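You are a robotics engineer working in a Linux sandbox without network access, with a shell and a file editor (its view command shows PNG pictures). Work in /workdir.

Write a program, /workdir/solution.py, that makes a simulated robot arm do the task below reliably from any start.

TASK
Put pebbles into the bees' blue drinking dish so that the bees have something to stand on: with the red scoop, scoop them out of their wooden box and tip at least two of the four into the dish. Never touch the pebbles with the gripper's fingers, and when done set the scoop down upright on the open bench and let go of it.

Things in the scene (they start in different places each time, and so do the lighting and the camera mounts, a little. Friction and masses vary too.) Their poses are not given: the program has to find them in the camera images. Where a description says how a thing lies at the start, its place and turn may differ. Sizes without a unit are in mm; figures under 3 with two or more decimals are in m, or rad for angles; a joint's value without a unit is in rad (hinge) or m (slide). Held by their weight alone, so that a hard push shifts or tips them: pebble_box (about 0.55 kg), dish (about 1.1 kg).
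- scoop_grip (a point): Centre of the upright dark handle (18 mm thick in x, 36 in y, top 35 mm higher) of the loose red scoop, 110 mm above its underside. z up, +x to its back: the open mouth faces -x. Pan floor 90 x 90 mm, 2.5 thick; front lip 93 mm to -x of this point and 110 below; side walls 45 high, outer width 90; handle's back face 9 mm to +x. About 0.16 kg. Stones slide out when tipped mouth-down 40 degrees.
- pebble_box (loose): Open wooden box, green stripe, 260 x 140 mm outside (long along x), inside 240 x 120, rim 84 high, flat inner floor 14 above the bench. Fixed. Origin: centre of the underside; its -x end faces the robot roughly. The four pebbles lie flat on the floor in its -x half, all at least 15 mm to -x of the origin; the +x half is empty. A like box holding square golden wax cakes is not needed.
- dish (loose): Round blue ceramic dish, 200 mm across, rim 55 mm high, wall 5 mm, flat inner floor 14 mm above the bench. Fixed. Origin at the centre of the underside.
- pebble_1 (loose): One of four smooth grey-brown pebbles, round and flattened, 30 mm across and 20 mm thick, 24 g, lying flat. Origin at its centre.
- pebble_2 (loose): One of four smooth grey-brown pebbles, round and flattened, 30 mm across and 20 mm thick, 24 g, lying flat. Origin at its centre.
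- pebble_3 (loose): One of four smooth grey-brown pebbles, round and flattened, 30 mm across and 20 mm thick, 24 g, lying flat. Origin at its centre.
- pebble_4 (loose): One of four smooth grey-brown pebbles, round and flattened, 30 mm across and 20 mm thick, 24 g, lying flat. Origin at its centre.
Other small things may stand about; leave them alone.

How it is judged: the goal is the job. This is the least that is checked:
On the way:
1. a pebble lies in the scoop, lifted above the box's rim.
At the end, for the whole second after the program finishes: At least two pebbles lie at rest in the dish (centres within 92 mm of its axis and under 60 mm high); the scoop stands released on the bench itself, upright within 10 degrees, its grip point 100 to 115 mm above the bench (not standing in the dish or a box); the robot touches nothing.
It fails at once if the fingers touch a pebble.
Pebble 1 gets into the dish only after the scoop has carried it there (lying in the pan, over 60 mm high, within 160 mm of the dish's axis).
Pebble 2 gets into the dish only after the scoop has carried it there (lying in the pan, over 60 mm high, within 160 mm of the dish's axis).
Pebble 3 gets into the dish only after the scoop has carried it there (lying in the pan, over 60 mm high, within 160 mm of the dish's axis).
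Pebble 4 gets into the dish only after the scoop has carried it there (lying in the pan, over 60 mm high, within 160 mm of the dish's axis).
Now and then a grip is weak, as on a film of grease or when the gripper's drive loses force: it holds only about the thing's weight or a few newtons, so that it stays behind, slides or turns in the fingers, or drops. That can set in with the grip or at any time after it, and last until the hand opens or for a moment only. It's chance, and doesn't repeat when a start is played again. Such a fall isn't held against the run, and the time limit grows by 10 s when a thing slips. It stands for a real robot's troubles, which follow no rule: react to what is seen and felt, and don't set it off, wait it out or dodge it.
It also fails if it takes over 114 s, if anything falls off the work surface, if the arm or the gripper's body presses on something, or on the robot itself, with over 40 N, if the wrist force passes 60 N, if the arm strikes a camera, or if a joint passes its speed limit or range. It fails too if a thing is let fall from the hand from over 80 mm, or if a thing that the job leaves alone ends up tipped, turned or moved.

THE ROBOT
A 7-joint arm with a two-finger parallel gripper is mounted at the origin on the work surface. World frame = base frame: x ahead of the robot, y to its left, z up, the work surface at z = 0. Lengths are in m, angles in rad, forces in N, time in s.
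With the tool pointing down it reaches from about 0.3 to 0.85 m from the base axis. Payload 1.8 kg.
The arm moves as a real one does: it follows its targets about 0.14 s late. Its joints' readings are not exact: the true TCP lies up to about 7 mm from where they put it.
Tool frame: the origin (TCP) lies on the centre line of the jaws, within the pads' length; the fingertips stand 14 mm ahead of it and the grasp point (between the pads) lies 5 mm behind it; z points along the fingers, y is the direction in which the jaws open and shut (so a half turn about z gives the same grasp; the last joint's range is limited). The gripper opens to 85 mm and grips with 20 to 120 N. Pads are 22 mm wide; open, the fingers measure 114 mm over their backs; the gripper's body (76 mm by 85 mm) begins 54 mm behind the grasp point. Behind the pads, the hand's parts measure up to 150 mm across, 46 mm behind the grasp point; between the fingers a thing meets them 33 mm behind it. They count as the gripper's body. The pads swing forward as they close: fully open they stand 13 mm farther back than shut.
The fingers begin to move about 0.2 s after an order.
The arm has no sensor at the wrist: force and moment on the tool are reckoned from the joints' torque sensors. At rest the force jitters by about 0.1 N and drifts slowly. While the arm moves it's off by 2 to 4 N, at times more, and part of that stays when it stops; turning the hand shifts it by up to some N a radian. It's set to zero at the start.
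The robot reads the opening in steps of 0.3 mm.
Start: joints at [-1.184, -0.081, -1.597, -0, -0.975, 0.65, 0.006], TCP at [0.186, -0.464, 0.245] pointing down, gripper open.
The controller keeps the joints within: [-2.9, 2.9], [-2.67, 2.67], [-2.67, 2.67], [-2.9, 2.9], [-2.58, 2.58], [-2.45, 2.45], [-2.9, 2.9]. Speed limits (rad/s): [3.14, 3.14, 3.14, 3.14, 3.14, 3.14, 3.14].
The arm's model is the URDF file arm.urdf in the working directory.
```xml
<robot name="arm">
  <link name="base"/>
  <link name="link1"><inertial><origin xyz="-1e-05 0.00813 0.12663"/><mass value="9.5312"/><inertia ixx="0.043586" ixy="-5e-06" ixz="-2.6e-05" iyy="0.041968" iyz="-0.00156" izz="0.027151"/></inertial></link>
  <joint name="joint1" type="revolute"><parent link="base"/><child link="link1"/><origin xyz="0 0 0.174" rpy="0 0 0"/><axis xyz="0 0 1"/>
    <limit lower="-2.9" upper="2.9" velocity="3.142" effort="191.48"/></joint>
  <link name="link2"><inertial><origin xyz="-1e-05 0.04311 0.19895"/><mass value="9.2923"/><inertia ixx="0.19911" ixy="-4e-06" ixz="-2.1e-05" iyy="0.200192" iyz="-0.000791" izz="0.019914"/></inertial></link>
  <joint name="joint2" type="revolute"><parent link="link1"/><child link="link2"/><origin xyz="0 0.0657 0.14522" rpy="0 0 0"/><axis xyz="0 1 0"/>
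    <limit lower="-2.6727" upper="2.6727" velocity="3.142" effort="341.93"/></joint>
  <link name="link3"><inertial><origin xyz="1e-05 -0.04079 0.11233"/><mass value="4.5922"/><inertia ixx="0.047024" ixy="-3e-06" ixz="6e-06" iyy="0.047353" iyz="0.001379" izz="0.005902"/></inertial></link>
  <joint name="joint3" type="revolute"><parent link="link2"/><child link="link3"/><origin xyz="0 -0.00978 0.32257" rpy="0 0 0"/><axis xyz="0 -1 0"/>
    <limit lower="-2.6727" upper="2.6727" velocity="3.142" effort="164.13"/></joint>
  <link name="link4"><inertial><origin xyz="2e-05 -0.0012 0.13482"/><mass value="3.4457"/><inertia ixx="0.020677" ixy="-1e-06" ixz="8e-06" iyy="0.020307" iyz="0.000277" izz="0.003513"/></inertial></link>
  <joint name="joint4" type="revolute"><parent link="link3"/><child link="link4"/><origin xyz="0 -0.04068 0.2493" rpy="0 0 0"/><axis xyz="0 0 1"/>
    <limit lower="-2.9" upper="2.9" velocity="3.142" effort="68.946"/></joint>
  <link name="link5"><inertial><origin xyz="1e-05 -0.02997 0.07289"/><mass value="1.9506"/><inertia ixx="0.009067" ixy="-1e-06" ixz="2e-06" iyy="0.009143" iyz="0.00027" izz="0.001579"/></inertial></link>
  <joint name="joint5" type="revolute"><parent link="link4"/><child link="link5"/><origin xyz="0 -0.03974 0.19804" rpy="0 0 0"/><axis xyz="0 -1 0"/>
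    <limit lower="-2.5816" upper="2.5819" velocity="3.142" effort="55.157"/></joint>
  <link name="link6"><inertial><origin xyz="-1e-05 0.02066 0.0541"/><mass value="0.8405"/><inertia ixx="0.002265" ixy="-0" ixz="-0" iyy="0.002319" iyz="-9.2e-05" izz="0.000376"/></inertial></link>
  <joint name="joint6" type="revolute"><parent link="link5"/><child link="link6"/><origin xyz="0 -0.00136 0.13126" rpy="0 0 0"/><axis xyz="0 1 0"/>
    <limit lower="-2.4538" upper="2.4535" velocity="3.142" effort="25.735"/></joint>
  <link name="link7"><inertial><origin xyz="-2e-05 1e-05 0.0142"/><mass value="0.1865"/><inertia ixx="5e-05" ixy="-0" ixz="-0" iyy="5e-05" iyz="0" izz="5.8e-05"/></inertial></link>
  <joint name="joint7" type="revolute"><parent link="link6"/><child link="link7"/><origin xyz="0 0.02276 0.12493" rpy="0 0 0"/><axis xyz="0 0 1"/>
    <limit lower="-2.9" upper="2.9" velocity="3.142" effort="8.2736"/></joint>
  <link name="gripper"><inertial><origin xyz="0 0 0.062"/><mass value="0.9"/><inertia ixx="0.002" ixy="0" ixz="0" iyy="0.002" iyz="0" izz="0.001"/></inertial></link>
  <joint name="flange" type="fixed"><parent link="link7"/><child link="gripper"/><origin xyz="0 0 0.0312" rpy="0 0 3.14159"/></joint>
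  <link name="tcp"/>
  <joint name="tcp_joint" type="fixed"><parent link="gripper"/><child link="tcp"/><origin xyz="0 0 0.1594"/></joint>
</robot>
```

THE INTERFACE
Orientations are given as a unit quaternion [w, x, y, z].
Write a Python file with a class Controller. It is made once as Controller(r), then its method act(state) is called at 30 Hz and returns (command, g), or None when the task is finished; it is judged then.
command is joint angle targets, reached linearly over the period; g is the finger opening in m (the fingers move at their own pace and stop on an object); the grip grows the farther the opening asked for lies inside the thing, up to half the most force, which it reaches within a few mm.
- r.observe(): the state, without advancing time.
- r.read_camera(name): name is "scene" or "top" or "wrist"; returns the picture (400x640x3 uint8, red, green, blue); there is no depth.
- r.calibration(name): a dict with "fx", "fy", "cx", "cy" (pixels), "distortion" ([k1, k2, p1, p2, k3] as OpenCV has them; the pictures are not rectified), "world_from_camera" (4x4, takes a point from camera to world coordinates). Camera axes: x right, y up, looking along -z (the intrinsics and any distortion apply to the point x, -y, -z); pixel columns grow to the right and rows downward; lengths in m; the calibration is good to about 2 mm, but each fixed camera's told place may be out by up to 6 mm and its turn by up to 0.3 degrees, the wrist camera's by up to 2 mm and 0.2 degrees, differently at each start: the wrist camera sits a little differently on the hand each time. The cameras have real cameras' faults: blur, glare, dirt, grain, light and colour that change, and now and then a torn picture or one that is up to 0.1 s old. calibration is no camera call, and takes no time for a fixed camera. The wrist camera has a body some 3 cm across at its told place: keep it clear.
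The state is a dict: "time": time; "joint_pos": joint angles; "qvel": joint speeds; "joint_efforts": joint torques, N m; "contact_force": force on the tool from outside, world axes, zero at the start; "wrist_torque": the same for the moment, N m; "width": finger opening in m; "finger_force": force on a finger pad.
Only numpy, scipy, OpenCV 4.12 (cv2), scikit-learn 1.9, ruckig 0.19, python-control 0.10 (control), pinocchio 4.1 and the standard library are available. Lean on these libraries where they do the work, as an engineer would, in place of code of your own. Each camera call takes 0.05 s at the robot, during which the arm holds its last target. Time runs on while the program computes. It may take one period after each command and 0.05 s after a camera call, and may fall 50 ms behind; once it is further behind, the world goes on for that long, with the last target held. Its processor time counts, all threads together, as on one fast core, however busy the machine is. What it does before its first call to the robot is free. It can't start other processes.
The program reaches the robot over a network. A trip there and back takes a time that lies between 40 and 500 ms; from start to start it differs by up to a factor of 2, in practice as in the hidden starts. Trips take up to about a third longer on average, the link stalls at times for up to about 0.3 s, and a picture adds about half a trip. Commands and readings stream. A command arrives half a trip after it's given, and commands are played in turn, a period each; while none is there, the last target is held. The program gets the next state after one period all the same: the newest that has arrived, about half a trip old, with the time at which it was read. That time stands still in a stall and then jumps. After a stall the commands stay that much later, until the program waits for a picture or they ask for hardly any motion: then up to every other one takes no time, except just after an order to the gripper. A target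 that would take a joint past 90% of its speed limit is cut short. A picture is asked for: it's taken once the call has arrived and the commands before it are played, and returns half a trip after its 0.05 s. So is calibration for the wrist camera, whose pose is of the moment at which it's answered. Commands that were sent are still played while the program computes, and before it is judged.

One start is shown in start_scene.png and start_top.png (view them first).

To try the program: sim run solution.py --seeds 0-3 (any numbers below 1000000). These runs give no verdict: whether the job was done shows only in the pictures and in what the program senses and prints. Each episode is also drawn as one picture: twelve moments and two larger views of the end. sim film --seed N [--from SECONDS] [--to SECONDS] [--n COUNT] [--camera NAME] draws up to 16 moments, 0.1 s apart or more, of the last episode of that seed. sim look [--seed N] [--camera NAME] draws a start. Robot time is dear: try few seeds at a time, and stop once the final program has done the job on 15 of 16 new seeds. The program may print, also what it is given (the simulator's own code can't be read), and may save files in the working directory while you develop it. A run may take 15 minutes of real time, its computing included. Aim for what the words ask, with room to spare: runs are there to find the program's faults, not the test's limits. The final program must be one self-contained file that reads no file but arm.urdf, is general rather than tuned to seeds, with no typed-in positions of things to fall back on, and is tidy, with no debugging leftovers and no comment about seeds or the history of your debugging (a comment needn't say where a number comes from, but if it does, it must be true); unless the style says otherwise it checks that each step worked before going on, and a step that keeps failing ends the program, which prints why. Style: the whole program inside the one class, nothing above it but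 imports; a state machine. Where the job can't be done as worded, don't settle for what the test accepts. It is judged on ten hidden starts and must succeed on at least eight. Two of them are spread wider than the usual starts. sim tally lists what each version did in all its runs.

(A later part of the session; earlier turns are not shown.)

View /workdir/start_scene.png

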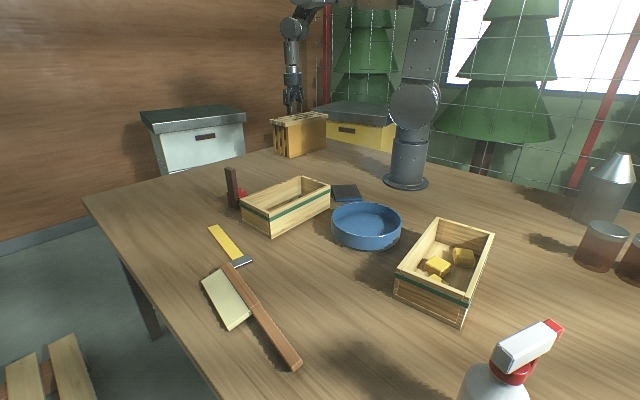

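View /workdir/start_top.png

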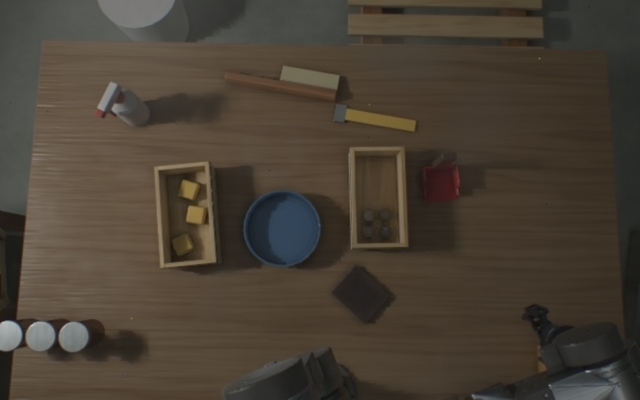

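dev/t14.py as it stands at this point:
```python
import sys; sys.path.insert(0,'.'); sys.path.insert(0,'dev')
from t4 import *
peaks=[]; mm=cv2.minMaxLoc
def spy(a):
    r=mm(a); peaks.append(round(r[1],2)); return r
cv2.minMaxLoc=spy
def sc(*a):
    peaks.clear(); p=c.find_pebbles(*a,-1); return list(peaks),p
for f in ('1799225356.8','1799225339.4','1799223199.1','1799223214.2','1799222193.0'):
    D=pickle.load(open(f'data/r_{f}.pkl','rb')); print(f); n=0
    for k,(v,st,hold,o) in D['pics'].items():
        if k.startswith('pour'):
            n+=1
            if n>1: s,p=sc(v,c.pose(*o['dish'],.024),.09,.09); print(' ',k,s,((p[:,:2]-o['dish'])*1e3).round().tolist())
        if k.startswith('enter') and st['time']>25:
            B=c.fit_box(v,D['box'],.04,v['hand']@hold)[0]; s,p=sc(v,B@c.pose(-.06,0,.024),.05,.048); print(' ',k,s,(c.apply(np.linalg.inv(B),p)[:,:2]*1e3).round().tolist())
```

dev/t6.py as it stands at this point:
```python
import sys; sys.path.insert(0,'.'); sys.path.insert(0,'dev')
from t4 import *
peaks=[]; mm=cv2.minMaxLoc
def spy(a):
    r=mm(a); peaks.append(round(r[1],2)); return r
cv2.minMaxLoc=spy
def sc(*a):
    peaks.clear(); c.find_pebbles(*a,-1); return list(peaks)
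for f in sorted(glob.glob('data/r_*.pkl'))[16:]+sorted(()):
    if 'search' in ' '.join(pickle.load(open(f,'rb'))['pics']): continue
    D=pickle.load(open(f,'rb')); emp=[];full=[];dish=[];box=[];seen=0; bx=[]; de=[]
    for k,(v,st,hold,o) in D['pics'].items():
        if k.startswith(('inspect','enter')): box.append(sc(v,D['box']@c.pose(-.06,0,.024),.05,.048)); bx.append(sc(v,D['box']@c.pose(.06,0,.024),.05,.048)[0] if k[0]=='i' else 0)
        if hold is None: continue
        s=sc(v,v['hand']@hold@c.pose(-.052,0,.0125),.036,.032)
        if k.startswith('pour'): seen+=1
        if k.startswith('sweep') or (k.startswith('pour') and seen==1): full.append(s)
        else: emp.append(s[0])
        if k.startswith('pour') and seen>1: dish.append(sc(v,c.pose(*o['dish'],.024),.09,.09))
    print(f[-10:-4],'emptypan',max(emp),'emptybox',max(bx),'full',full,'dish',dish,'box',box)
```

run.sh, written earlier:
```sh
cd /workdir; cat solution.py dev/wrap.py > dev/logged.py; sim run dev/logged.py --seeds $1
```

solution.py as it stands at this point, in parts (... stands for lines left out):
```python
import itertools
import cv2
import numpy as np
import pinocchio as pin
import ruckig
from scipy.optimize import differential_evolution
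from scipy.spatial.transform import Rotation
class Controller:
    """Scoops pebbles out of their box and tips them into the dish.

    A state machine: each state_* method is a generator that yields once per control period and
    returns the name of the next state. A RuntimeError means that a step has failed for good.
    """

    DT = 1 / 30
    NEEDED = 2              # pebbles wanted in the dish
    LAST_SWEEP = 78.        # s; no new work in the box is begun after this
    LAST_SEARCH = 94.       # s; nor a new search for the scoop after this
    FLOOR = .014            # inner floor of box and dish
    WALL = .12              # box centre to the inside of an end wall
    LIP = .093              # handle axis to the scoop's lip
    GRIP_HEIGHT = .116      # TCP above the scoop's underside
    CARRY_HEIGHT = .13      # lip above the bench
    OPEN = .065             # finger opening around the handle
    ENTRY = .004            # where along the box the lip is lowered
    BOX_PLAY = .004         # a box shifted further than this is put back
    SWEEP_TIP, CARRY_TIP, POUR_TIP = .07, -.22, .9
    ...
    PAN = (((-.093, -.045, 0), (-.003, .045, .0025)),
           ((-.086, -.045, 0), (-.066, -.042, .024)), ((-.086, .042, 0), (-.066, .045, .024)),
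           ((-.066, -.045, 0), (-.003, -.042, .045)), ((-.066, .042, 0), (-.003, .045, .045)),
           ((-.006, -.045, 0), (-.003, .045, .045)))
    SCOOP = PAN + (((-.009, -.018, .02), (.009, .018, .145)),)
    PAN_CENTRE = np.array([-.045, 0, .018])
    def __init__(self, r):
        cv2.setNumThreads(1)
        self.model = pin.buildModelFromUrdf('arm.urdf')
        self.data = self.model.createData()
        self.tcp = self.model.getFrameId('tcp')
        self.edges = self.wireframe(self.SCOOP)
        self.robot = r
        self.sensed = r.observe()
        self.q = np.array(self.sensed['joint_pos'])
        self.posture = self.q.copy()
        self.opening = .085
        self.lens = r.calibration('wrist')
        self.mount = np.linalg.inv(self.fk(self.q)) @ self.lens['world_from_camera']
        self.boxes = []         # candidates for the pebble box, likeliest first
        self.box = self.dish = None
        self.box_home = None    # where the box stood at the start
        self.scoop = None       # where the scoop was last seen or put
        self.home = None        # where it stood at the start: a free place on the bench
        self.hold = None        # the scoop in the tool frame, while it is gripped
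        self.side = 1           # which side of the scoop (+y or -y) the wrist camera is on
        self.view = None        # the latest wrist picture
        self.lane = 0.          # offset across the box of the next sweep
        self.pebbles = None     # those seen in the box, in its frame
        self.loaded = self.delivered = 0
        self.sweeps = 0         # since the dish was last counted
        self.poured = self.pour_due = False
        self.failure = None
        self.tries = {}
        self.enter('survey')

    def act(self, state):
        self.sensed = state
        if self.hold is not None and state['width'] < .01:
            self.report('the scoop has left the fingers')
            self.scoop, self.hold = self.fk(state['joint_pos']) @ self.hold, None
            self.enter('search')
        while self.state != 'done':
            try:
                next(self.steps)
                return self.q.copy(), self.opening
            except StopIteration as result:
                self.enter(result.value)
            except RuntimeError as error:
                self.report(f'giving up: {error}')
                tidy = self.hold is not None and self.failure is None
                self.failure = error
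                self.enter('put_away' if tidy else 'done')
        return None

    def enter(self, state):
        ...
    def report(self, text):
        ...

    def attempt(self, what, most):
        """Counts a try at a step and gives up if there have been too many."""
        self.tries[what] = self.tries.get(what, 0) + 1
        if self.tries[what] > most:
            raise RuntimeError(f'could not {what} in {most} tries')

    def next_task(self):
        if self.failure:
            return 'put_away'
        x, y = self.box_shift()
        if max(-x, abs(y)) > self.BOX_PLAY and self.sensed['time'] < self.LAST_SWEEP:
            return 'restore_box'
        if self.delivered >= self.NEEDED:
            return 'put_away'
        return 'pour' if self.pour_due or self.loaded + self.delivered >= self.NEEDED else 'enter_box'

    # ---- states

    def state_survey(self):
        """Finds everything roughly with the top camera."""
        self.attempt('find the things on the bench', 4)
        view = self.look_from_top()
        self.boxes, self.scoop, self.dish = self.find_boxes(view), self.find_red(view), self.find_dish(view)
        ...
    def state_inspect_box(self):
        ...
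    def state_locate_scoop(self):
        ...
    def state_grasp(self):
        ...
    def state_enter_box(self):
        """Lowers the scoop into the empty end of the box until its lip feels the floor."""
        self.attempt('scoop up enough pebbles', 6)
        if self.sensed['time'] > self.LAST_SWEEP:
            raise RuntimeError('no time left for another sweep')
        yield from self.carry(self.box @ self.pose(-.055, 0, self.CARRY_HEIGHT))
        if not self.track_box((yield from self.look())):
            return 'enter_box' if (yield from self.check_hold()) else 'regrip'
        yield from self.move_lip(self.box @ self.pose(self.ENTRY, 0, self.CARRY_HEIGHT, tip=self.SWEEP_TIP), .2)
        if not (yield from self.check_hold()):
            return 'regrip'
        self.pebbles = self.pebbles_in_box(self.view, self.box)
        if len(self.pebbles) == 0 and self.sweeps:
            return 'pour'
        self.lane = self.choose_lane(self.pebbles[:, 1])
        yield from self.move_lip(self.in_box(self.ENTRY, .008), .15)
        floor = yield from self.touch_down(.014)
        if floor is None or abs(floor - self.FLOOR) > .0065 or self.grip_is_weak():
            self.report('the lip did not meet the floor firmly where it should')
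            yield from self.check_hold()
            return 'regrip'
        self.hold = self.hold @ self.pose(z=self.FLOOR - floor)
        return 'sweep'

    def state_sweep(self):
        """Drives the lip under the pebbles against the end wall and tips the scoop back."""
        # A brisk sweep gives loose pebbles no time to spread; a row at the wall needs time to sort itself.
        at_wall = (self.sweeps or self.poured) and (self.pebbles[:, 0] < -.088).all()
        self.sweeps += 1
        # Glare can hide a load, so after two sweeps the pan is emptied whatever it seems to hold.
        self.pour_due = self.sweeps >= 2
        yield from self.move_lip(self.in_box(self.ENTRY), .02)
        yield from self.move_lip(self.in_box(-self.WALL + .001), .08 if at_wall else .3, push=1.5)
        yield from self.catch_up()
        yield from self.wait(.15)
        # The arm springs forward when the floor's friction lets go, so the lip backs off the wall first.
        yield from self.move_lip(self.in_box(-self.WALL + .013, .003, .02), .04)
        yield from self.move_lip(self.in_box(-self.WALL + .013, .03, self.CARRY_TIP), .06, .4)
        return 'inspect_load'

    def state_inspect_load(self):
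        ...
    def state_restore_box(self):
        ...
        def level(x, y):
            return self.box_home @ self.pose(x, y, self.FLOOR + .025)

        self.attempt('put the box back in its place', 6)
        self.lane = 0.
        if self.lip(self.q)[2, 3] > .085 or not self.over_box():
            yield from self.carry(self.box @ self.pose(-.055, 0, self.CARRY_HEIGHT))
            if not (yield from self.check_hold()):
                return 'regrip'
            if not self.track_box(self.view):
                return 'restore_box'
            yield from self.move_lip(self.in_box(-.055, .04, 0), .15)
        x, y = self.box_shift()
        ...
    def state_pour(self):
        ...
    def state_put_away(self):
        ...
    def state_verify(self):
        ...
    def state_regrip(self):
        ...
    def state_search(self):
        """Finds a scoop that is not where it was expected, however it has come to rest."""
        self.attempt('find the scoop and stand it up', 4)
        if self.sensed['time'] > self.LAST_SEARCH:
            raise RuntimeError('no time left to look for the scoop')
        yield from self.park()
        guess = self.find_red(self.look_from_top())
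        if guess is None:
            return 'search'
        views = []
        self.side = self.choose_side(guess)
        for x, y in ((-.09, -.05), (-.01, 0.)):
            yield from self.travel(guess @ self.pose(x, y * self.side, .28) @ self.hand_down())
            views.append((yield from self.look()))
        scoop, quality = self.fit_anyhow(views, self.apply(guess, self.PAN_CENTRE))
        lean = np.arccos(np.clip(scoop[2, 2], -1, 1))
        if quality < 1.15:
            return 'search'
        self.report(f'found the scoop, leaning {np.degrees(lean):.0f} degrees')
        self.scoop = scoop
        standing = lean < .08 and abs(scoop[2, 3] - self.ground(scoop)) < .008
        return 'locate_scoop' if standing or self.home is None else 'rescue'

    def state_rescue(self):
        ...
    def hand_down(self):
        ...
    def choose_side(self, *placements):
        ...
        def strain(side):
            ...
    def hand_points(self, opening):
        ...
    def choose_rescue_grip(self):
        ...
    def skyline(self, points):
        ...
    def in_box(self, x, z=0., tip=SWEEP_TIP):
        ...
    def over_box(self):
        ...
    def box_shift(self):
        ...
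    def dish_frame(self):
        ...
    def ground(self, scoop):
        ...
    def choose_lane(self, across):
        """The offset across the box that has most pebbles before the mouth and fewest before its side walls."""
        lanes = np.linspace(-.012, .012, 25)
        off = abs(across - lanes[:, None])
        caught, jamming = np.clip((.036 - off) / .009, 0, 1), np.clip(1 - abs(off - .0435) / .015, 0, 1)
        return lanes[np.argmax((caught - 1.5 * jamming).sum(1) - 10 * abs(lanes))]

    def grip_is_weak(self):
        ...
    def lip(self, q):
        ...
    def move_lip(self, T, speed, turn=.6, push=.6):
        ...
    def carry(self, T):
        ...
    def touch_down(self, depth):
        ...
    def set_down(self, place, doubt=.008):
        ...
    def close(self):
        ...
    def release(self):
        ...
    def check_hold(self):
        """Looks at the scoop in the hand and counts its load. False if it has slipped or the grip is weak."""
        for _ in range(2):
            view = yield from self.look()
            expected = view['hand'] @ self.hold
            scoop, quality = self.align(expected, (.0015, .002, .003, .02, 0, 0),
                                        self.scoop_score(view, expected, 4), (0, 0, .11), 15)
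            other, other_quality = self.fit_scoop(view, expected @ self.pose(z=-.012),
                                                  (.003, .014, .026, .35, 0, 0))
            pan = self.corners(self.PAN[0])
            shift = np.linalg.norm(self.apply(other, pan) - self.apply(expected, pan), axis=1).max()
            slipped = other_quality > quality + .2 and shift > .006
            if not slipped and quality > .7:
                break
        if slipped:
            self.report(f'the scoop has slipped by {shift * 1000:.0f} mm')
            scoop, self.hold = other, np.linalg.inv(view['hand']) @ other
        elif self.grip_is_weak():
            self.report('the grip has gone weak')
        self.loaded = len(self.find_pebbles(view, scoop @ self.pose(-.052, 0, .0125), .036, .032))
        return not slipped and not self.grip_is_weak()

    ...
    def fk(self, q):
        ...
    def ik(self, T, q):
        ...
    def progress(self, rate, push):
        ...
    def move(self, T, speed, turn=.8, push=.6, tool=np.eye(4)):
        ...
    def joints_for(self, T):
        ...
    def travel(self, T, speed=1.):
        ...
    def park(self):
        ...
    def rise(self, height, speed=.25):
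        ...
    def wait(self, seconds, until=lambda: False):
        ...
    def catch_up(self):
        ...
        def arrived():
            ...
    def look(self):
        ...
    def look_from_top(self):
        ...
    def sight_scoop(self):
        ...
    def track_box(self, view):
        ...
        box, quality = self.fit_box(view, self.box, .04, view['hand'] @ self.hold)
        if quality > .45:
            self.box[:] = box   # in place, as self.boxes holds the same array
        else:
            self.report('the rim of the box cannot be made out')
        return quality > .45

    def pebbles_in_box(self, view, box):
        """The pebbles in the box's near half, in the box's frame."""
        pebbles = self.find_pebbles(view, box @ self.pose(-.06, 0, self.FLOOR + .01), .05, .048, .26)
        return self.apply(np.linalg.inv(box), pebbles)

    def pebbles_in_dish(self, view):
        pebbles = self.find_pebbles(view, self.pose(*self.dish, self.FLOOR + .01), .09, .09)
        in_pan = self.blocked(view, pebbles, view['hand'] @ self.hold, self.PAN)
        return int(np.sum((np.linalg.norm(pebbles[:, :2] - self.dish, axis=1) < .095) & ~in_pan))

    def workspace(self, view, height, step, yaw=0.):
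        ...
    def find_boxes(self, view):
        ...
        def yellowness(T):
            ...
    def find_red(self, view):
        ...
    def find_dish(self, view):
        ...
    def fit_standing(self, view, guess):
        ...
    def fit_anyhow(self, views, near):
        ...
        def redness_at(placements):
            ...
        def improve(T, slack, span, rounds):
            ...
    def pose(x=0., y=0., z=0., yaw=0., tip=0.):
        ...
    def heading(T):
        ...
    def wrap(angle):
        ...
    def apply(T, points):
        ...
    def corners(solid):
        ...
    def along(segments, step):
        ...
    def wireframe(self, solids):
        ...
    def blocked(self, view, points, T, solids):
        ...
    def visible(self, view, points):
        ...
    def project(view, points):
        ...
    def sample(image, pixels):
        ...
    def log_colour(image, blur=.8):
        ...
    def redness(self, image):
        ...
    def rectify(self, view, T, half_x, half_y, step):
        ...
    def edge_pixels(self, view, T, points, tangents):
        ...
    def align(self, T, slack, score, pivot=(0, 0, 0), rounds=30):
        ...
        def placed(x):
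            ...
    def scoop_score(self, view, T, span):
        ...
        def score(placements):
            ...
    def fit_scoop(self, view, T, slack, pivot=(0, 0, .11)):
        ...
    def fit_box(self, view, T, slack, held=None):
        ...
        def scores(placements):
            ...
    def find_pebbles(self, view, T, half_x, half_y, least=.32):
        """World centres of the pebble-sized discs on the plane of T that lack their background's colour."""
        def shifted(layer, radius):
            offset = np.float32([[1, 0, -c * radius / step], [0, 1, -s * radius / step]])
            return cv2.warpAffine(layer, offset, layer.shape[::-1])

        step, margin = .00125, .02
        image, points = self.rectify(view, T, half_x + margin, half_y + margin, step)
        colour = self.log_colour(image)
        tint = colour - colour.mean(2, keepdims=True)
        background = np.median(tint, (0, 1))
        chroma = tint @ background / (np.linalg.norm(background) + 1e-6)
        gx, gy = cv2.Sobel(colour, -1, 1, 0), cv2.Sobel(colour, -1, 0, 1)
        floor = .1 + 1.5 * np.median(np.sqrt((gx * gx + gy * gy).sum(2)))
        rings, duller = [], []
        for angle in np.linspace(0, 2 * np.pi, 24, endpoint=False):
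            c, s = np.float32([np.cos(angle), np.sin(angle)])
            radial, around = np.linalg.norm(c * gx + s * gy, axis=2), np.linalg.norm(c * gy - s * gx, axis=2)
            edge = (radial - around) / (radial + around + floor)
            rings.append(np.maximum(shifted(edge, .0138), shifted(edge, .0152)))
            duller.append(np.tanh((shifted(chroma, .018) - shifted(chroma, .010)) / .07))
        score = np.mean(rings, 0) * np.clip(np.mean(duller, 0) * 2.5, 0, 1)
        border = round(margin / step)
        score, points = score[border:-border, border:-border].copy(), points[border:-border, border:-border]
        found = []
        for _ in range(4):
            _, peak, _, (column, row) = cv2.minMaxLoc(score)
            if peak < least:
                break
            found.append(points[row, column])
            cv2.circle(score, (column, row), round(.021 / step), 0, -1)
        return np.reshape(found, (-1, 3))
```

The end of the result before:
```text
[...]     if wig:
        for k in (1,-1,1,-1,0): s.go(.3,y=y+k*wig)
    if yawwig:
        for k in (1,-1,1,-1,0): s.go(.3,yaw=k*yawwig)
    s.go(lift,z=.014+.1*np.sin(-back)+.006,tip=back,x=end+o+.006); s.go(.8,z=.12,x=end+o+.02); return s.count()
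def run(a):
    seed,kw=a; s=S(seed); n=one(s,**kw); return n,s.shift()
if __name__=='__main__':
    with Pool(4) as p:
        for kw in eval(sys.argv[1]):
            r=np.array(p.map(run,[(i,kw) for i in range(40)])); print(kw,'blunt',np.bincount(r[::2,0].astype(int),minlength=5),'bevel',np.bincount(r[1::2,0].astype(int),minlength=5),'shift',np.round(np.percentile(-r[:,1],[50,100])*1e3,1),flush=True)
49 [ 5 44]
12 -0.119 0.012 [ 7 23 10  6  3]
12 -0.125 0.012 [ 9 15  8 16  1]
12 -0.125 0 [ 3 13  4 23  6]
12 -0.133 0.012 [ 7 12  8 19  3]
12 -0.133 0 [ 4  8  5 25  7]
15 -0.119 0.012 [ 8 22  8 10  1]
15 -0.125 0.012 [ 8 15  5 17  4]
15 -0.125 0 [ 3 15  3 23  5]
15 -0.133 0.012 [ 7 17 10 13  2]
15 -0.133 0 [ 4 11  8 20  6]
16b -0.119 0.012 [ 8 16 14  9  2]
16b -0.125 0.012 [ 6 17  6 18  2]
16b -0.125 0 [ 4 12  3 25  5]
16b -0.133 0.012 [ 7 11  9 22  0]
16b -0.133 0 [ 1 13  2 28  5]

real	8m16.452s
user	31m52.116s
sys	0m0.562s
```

```bash
cd /workdir && cp solution.py dev/v5.py && python - <<'E'
s=open('solution.py').read()
def rep(a,b,n=1):
    global s
    assert s.count(a)==n,(a,s.count(a)); s=s.replace(a,b)
rep('''    NEEDED = 2              # pebbles wanted in the dish
    LAST_SWEEP = 78.        # s; no new work in the box is begun after this
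    LAST_SEARCH = 94.       # s; nor a new search for the scoop after this
''','''    PEBBLES, NEEDED = 4, 2  # in all, and wanted in the dish
    TIME_LIMIT = 114.
    SLIP_ALLOWANCE = 10.    # s more once the scoop has slipped
''')
rep('''        self.pebbles = None     # those seen in the box, in its frame
''','''        self.at_wall = False    # whether the pebbles left in the box lie in a row at its end wall
        self.wall_lanes = []    # lanes already tried on such a row
''')
rep('''        self.poured = self.pour_due = False
        self.failure''','''        self.poured = self.pour_due = self.slipped = False
        self.failure''')
rep('''self.fk(state['joint_pos']) @ self.hold, None
''','''self.fk(state['joint_pos']) @ self.hold, None
            self.slipped = True
''')
rep('''    def next_task(self):
''','''    def time_left(self):
        return self.TIME_LIMIT + self.SLIP_ALLOWANCE * self.slipped - self.sensed['time']

    def next_task(self):
''')
rep("and self.sensed['time'] < self.LAST_SWEEP:","and self.time_left() > 28:")
rep("if self.sensed['time'] > self.LAST_SWEEP:","if self.time_left() < 32:")
rep("if self.sensed['time'] > self.LAST_SEARCH:","if self.time_left() < 18:")
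rep('''        self.pebbles = self.pebbles_in_box(self.view, self.box)
        if len(self.pebbles) == 0 and self.sweeps:
            return 'pour'
        self.lane = self.choose_lane(self.pebbles[:, 1])
''','''        pebbles = self.pebbles_in_box(self.view, self.box, .2)[:self.PEBBLES - self.loaded - self.delivered]
        if len(pebbles) == 0 and self.sweeps:
            return 'pour'
        self.at_wall = (self.sweeps or self.poured) and 2 * np.sum(pebbles[:, 0] < -.085) > len(pebbles)
        self.lane = self.choose_lane(pebbles[:, 1])
''')
rep('''        # A brisk sweep gives loose pebbles no time to spread; a row at the wall needs time to sort itself.
        at_wall = (self.sweeps or self.poured) and (self.pebbles[:, 0] < -.088).all()
        self.sweeps += 1
''','''        self.sweeps += 1
''')
rep('''        yield from self.move_lip(self.in_box(-self.WALL + .001), .08 if at_wall else .3, push=1.5)
        yield from self.catch_up()
        yield from self.wait(.15)
        # The arm springs forward when the floor's friction lets go, so the lip backs off the wall first.
        yield from self.move_lip(self.in_box(-self.WALL + .013, .003, .02), .04)
        yield from self.move_lip(self.in_box(-self.WALL + .013, .03, self.CARRY_TIP), .06, .4)
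''','''        if self.at_wall:
            # A row at the wall needs time and pressure to sort itself, even if that shifts the box.
            self.wall_lanes.append(self.lane)
            speed, end, back = .08, -self.WALL - .005, 0.
        else:
            # A brisk sweep gives loose pebbles no time to spread. The arm springs forward when the floor's
            # friction lets go, so the lip backs off the wall before it is lifted.
            speed, end, back = .3, -self.WALL + .001, .012
        yield from self.move_lip(self.in_box(end), speed, push=1.5)
        yield from self.catch_up()
        yield from self.wait(.15)
        yield from self.move_lip(self.in_box(end + back, .003, .02), .04)
        yield from self.move_lip(self.in_box(end + back, .03, self.CARRY_TIP), .06, .4)
''')
rep('''        """The offset across the box that has most pebbles before the mouth and fewest before its side walls."""
        lanes = np.linspace(-.012, .012, 25)
''','''        """A fresh offset across the box with most pebbles before the mouth and fewest before its side walls."""
        lanes = np.linspace(-.014, .014, 29)
        tried = (abs(np.array(self.wall_lanes) - lanes[:, None]) < .005).sum(1)
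''')
rep("(caught - 1.5 * jamming).sum(1) - 10 * abs(lanes))]","(caught - 1.5 * jamming).sum(1) - tried - 10 * abs(lanes))]")
rep('''            scoop, self.hold = other, np.linalg.inv(view['hand']) @ other
''','''            scoop, self.hold, self.slipped = other, np.linalg.inv(view['hand']) @ other, True
''')
rep('''    def pebbles_in_box(self, view, box):
        """The pebbles in the box's near half, in the box's frame."""
        pebbles = self.find_pebbles(view, box @ self.pose(-.06, 0, self.FLOOR + .01), .05, .048, .26)
''','''    def pebbles_in_box(self, view, box, least=.26):
        """The pebbles in the box's near half, in the box's frame, the clearest first."""
        pebbles = self.find_pebbles(view, box @ self.pose(-.06, 0, self.FLOOR + .01), .05, .048, least)
''')
rep("self.FLOOR + .01), .09, .09)","self.FLOOR + .01), .09, .09, .42)")
rep("for _ in range(4):\n            _, peak","for _ in range(self.PEBBLES):\n            _, peak")
rep("round(.021 / step)","round(.025 / step)")
open('solution.py','w').write(s)
E
cat >> dev/wrap.py <<'E'
    def choose_lane(s,a):
        l=super().choose_lane(a); print('   lane',round(l*1e3),(a*1e3).round(),s.at_wall); return l
E
awk 'length>120' solution.py; python dev/t14.py; python dev/t6.py | tail -40
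```

```bash
cd /workdir && bash dev/run.sh 102; bash dev/run.sh 212; sim tally | tail -3
```

```text
1799225356.8
  enter_box 36.9 [0.39, 0.39, 0.35, 0.28] [[-45.0, -18.0], [-101.0, -43.0], [-102.0, -12.0], [-104.0, 35.0]]
  enter_box 38.5 [0.42, 0.34, 0.24, 0.11] [[-99.0, -44.0], [-96.0, -14.0], [-97.0, 28.0], [-34.0, 31.0]]
  pour 61.9 [0.68, 0.24, 0.22, 0.13] [[0.0, 56.0], [39.0, -55.0], [74.0, 89.0], [14.0, -62.0]]
  pour 63.5 [0.63, 0.27, 0.12, 0.11] [[-1.0, 56.0], [19.0, -80.0], [79.0, 88.0], [-7.0, -89.0]]
1799225339.4
  enter_box 31.2 [0.5, 0.49, 0.47, 0.16] [[-101.0, 8.0], [-101.0, -34.0], [-101.0, 40.0], [-67.0, 40.0]]
  enter_box 32.6 [0.57, 0.52, 0.5, 0.17] [[-100.0, 8.0], [-100.0, 40.0], [-101.0, -33.0], [-32.0, -29.0]]
  pour 56.3 [0.68, 0.68, 0.52, 0.21] [[-2.0, 48.0], [-56.0, 59.0], [-47.0, -2.0], [58.0, -34.0]]
1799223199.1
  enter_box 30.4 [0.35, 0.27, 0.23, 0.23] [[-94.0, 40.0], [-20.0, 2.0], [-94.0, -45.0], [-93.0, -13.0]]
  enter_box 31.9 [0.42, 0.37, 0.22, 0.09] [[-92.0, -13.0], [-91.0, -45.0], [-90.0, 35.0], [-34.0, 28.0]]
  pour 50.5 [0.64, 0.58, 0.53, 0.27] [[-12.0, 46.0], [23.0, 51.0], [-52.0, 33.0], [81.0, 85.0]]
1799223214.2
  enter_box 31.4 [0.37, 0.34, 0.33, 0.15] [[-96.0, 13.0], [-91.0, -17.0], [-95.0, 42.0], [-40.0, -17.0]]
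  enter_box 32.9 [0.62, 0.54, 0.36, 0.21] [[-91.0, -17.0], [-95.0, 12.0], [-94.0, 38.0], [-60.0, -9.0]]
  pour 52.5 [0.69, 0.62, 0.54, 0.43] [[69.0, 33.0], [18.0, 36.0], [-46.0, 53.0], [-1.0, 81.0]]
1799222193.0
  enter_box 27.4 [0.39, 0.38, 0.37, 0.19] [[-110.0, -14.0], [-109.0, -44.0], [-110.0, 18.0], [-11.0, -42.0]]
  enter_box 28.2 [0.38, 0.37, 0.37, 0.19] [[-110.0, -12.0], [-110.0, 18.0], [-110.0, -45.0], [-10.0, -40.0]]
  pour 45.6 [0.69, 0.6, 0.47, 0.25] [[6.0, 75.0], [-32.0, 48.0], [-50.0, 0.0], [60.0, -29.0]]
2161.3 emptypan 0.15 emptybox 0.15 full [[0.58, 0.4, 0.27, 0.16], [0.62, 0.4, 0.38, 0.14]] dish [[0.74, 0.66, 0.58, 0.56]] box [[0.6, 0.51, 0.37, 0.34], [0.51, 0.39, 0.32, 0.29]]
2193.0 emptypan 0.56 emptybox 0.08 full [[0.57, 0.11, 0.09, 0.0], [0.56, 0.48, 0.34, 0.02], [0.64, 0.45, 0.4, 0.04]] dish [[0.69, 0.6, 0.47, 0.25]] box [[0.46, 0.42, 0.4, 0.32], [0.47, 0.41, 0.39, 0.37], [0.39, 0.38, 0.37, 0.19], [0.38, 0.37, 0.37, 0.19]]
2260.6 emptypan 0.55 emptybox 0.08 full [[0.51, 0.45, 0.45, 0.34], [0.51, 0.47, 0.43, 0.42]] dish [[0.46, 0.4, 0.38, 0.3], [0.74, 0.67, 0.63, 0.52]] box [[0.55, 0.5, 0.45, 0.45], [0.53, 0.48, 0.43, 0.42]]
3199.1 emptypan 0.57 emptybox 0.06 full [[0.59, 0.24, 0.01, 0.0], [0.51, 0.49, 0.41, 0.01], [0.53, 0.44, 0.34, 0.03]] dish [[0.64, 0.58, 0.53, 0.27]] box [[0.47, 0.46, 0.42, 0.41], [0.18, 0.17, 0.17, 0.14], [0.51, 0.42, 0.39, 0.37], [0.34, 0.27, 0.24, 0.23], [0.41, 0.37, 0.22, 0.15]]
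3214.2 emptypan 0.64 emptybox 0.26 full [[0.49, 0.15, 0.15, 0.07], [0.53, 0.51, 0.46, 0.41], [0.5, 0.49, 0.36, 0.22]] dish [[0.69, 0.62, 0.54, 0.43]] box [[0.5, 0.42, 0.25, 0.11], [0.25, 0.2, 0.07, 0.06], [0.47, 0.36, 0.27, 0.16], [0.36, 0.34, 0.34, 0.15], [0.61, 0.54, 0.36, 0.21]]
5174.4 emptypan 0.52 emptybox 0.19 full [[0.53, 0.48, 0.43, 0.38]] dish [[0.71, 0.65, 0.47, 0.45]] box [[0.52, 0.44, 0.44, 0.38], [0.25, 0.2, 0.13, 0.12], [0.49, 0.48, 0.44, 0.34], [0.46, 0.41, 0.4, 0.38]]
5192.6 emptypan 0.55 emptybox 0.13 full [[0.55, 0.46, 0.41, 0.32]] dish [[0.66, 0.61, 0.52, 0.47]] box [[0.55, 0.54, 0.5, 0.46], [0.26, 0.19, 0.18, 0.12], [0.49, 0.48, 0.47, 0.47], [0.53, 0.46, 0.45, 0.31]]
5339.4 emptypan 0.66 emptybox 0.21 full [[0.58, 0.48, 0.41, 0.02]] dish [[0.68, 0.68, 0.52, 0.21]] box [[0.52, 0.51, 0.46, 0.39], [0.26, 0.15, 0.12, 0.09], [0.52, 0.51, 0.51, 0.33], [0.56, 0.14, 0.05, 0.04], [0.57, 0.25, 0.13, 0.11], [0.49, 0.49, 0.47, 0.16], [0.57, 0.52, 0.5, 0.17], [0.54, 0.45, 0.44, 0.44], [0.55, 0.54, 0.44, 0.23]]
5356.8 emptypan 0.7 emptybox 0.25 full [[0.55, 0.11, 0.03, 0.0]] dish [[0.68, 0.24, 0.22, 0.13], [0.63, 0.27, 0.12, 0.11]] box [[0.49, 0.47, 0.43, 0.42], [0.25, 0.19, 0.18, 0.17], [0.5, 0.41, 0.38, 0.37], [0.51, 0.22, 0.13, 0.08], [0.58, 0.24, 0.14, 0.1], [0.39, 0.39, 0.35, 0.27], [0.42, 0.34, 0.24, 0.11], [0.56, 0.24, 0.19, 0.18], [0.55, 0.15, 0.13, 0.13]]
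```

```text
seed 102: ran (76.18 s, 1.9 s of it while the program computed)
  peaks (forces smoothed over 0.04 s; joint_speed as a share of its limit): {'wrist_N': 14.5, 'joint_speed': 0.35}
  printed:
       box [-0.8 -0.3] -0.1
       lane 0 [ 20. -25. -21.  20.] False
       box [-20.1  -3.1] -0.7
     27.3 s inspect_load: 1 pebbles in the pan, the box is 20 mm from its place
       box [-0.6 -4.6] -0.5
     32.1 s inspect_load: 1 pebbles in the pan, the box is 5 mm from its place
       box [-0.4  1.1] -0.3
     36.5 s inspect_load: 1 pebbles in the pan, the box is 1 mm from its place
       box [0.7 2. ] -0.5
       lane 12 [-45. -15.  31.] True
       box [-8.   1.1] -0.6
     50.3 s inspect_load: 3 pebbles in the pan, the box is 8 mm from its place
       box [-0.2  1.1] -0.5
     54.7 s inspect_load: 3 pebbles in the pan, the box is 1 mm from its place
     64.1 s pour: 3 pebbles in the dish, 0 in the pan
     74.7 s verify: done: 3 pebbles in the dish, the scoop stands on the bench
    LOG data/r_1799226837.0.pkl
seed 102 drawn, picture: /workdir/pics/film_63_102.png
1 run
seed 212: ran (68.42 s, 1.71 s of it while the program computed)
  peaks (forces smoothed over 0.04 s; joint_speed as a share of its limit): {'wrist_N': 15.55, 'joint_speed': 0.63}
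  printed:
       box [-0.  -0.5] -0.1
       lane 0 [ 26. -27.  18. -24.] False
       box [-13.5   2. ] 0.8
     22.9 s inspect_load: 1 pebbles in the pan, the box is 14 mm from its place
       box [0.6 4. ] 0.5
     27.4 s inspect_load: 1 pebbles in the pan, the box is 4 mm from its place
       box [0.6 2.4] 0.1
     31.7 s inspect_load: 1 pebbles in the pan, the box is 2 mm from its place
       box [1.2 0.9] 0.1
       lane 14 [  6.  41. -43.] True
       box [-4.6  2.8] -0.0
     44.6 s inspect_load: 3 pebbles in the pan, the box is 5 mm from its place
       box [0.7 3. ] 0.1
     48.8 s inspect_load: 3 pebbles in the pan, the box is 3 mm from its place
     58.0 s pour: 3 pebbles in the dish, 0 in the pan
     67.0 s verify: done: 3 pebbles in the dish, the scoop stands on the bench
    LOG data/r_1799227253.9.pkl
seed 212 drawn, picture: /workdir/pics/film_64_212.png
1 run
version 22, dev/l_102.py: 1 runs, on seeds 102; peak wrist force 14 N, highest fall 19 mm, largest shift of a thing to be left alone 3 mm
version 23, dev/logged.py: 2 runs, on seeds 102,212; peak wrist force 16 N, highest fall 28 mm, largest shift of a thing to be left alone 3 mm
The program as it stands hasn't run.
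```

```bash
cd /workdir && python - <<'E'
s=open('solution.py').read()
a=s[s.index("        x, y = self.box_shift()\n        if max(-x"):s.index("    # ---- states")]
s=s.replace(a,'''        if self.delivered >= self.NEEDED:
            task = 'put_away'
        else:
            task = 'pour' if self.pour_due or self.loaded + self.delivered >= self.NEEDED else 'enter_box'
        x, y = self.box_shift()
        play = self.BOX_PLAY * (3 if task == 'enter_box' else 1)    # a further sweep will shift the box anyway
        return 'restore_box' if max(-x, abs(y)) > play and self.time_left() > 28 else task

''')
open('solution.py','w').write(s)
E
awk 'length>120' solution.py; sim run solution.py --seeds 300-307
```

View /workdir/pics/film_63_102.png

```text
seed 300: ran (47.43 s, 1.18 s of it while the program computed)
  peaks (forces smoothed over 0.04 s; joint_speed as a share of its limit): {'wrist_N': 4.19, 'joint_speed': 0.35}
  printed:
     22.9 s inspect_load: 3 pebbles in the pan, the box is 7 mm from its place
     27.1 s inspect_load: 3 pebbles in the pan, the box is 2 mm from its place
     36.7 s pour: 3 pebbles in the dish, 0 in the pan
     46.0 s verify: done: 3 pebbles in the dish, the scoop stands on the bench
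seed 301: ran (45.33 s, 1.1 s of it while the program computed)
  peaks (forces smoothed over 0.04 s; joint_speed as a share of its limit): {'wrist_N': 15.15, 'joint_speed': 0.36}
  printed:
     24.1 s inspect_load: 4 pebbles in the pan, the box is 1 mm from its place
     34.1 s pour: 3 pebbles in the dish, 0 in the pan
     43.8 s verify: done: 3 pebbles in the dish, the scoop stands on the bench
seed 302: ran (70.77 s, 1.95 s of it while the program computed)
  peaks (forces smoothed over 0.04 s; joint_speed as a share of its limit): {'wrist_N': 15.87, 'joint_speed': 0.62}
  printed:
     24.8 s inspect_load: 1 pebbles in the pan, the box is 19 mm from its place
     29.5 s inspect_load: 1 pebbles in the pan, the box is 4 mm from its place
     43.5 s inspect_load: 3 pebbles in the pan, the box is 16 mm from its place
     50.4 s inspect_load: 4 pebbles in the pan, the box is 3 mm from its place
     59.5 s pour: 4 pebbles in the dish, 0 in the pan
     69.3 s verify: done: 4 pebbles in the dish, the scoop stands on the bench
seed 303: ran (43.78 s, 1.47 s of it while the program computed)
  peaks (forces smoothed over 0.04 s; joint_speed as a share of its limit): {'wrist_N': 14.13, 'joint_speed': 0.37}
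  printed:
     23.9 s inspect_load: 4 pebbles in the pan, the box is 1 mm from its place
     33.2 s pour: 4 pebbles in the dish, 0 in the pan
     42.4 s verify: done: 4 pebbles in the dish, the scoop stands on the bench
seed 304: ran (42.23 s, 1.18 s of it while the program computed)
  peaks (forces smoothed over 0.04 s; joint_speed as a share of its limit): {'wrist_N': 15.14, 'joint_speed': 0.64}
  printed:
     22.3 s inspect_load: 4 pebbles in the pan, the box is 2 mm from its place
     31.2 s pour: 4 pebbles in the dish, 0 in the pan
     40.9 s verify: done: 4 pebbles in the dish, the scoop stands on the bench
seed 305: ran (43.32 s, 1.1 s of it while the program computed)
  peaks (forces smoothed over 0.04 s; joint_speed as a share of its limit): {'wrist_N': 14.72, 'joint_speed': 0.63}
  printed:
     23.8 s inspect_load: 4 pebbles in the pan, the box is 3 mm from its place
     33.0 s pour: 4 pebbles in the dish, 0 in the pan
     41.9 s verify: done: 4 pebbles in the dish, the scoop stands on the bench
seed 306: ran (46.79 s, 1.15 s of it while the program computed)
  peaks (forces smoothed over 0.04 s; joint_speed as a share of its limit): {'wrist_N': 15.58, 'joint_speed': 0.33}
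  printed:
     24.7 s inspect_load: 4 pebbles in the pan, the box is 1 mm from its place
     34.7 s pour: 3 pebbles in the dish, 0 in the pan
     45.4 s verify: done: 3 pebbles in the dish, the scoop stands on the bench
seed 307: ran (45.42 s, 1.1 s of it while the program computed)
  peaks (forces smoothed over 0.04 s; joint_speed as a share of its limit): {'wrist_N': 14.13, 'joint_speed': 0.63}
  printed:
     25.4 s inspect_load: 4 pebbles in the pan, the box is 1 mm from its place
     34.6 s pour: 4 pebbles in the dish, 0 in the pan
     44.0 s verify: done: 4 pebbles in the dish, the scoop stands on the bench
seed 300 drawn, picture: /workdir/pics/film_72_300.png
seed 301 drawn, picture: /workdir/pics/film_72_301.png
seed 302 drawn, picture: /workdir/pics/film_72_302.png
seed 303 drawn, picture: /workdir/pics/film_72_303.png
seed 304 drawn, picture: /workdir/pics/film_72_304.png
seed 305 drawn, picture: /workdir/pics/film_72_305.png
seed 306 drawn, picture: /workdir/pics/film_72_306.png
seed 307 drawn, picture: /workdir/pics/film_72_307.png
8 run
```

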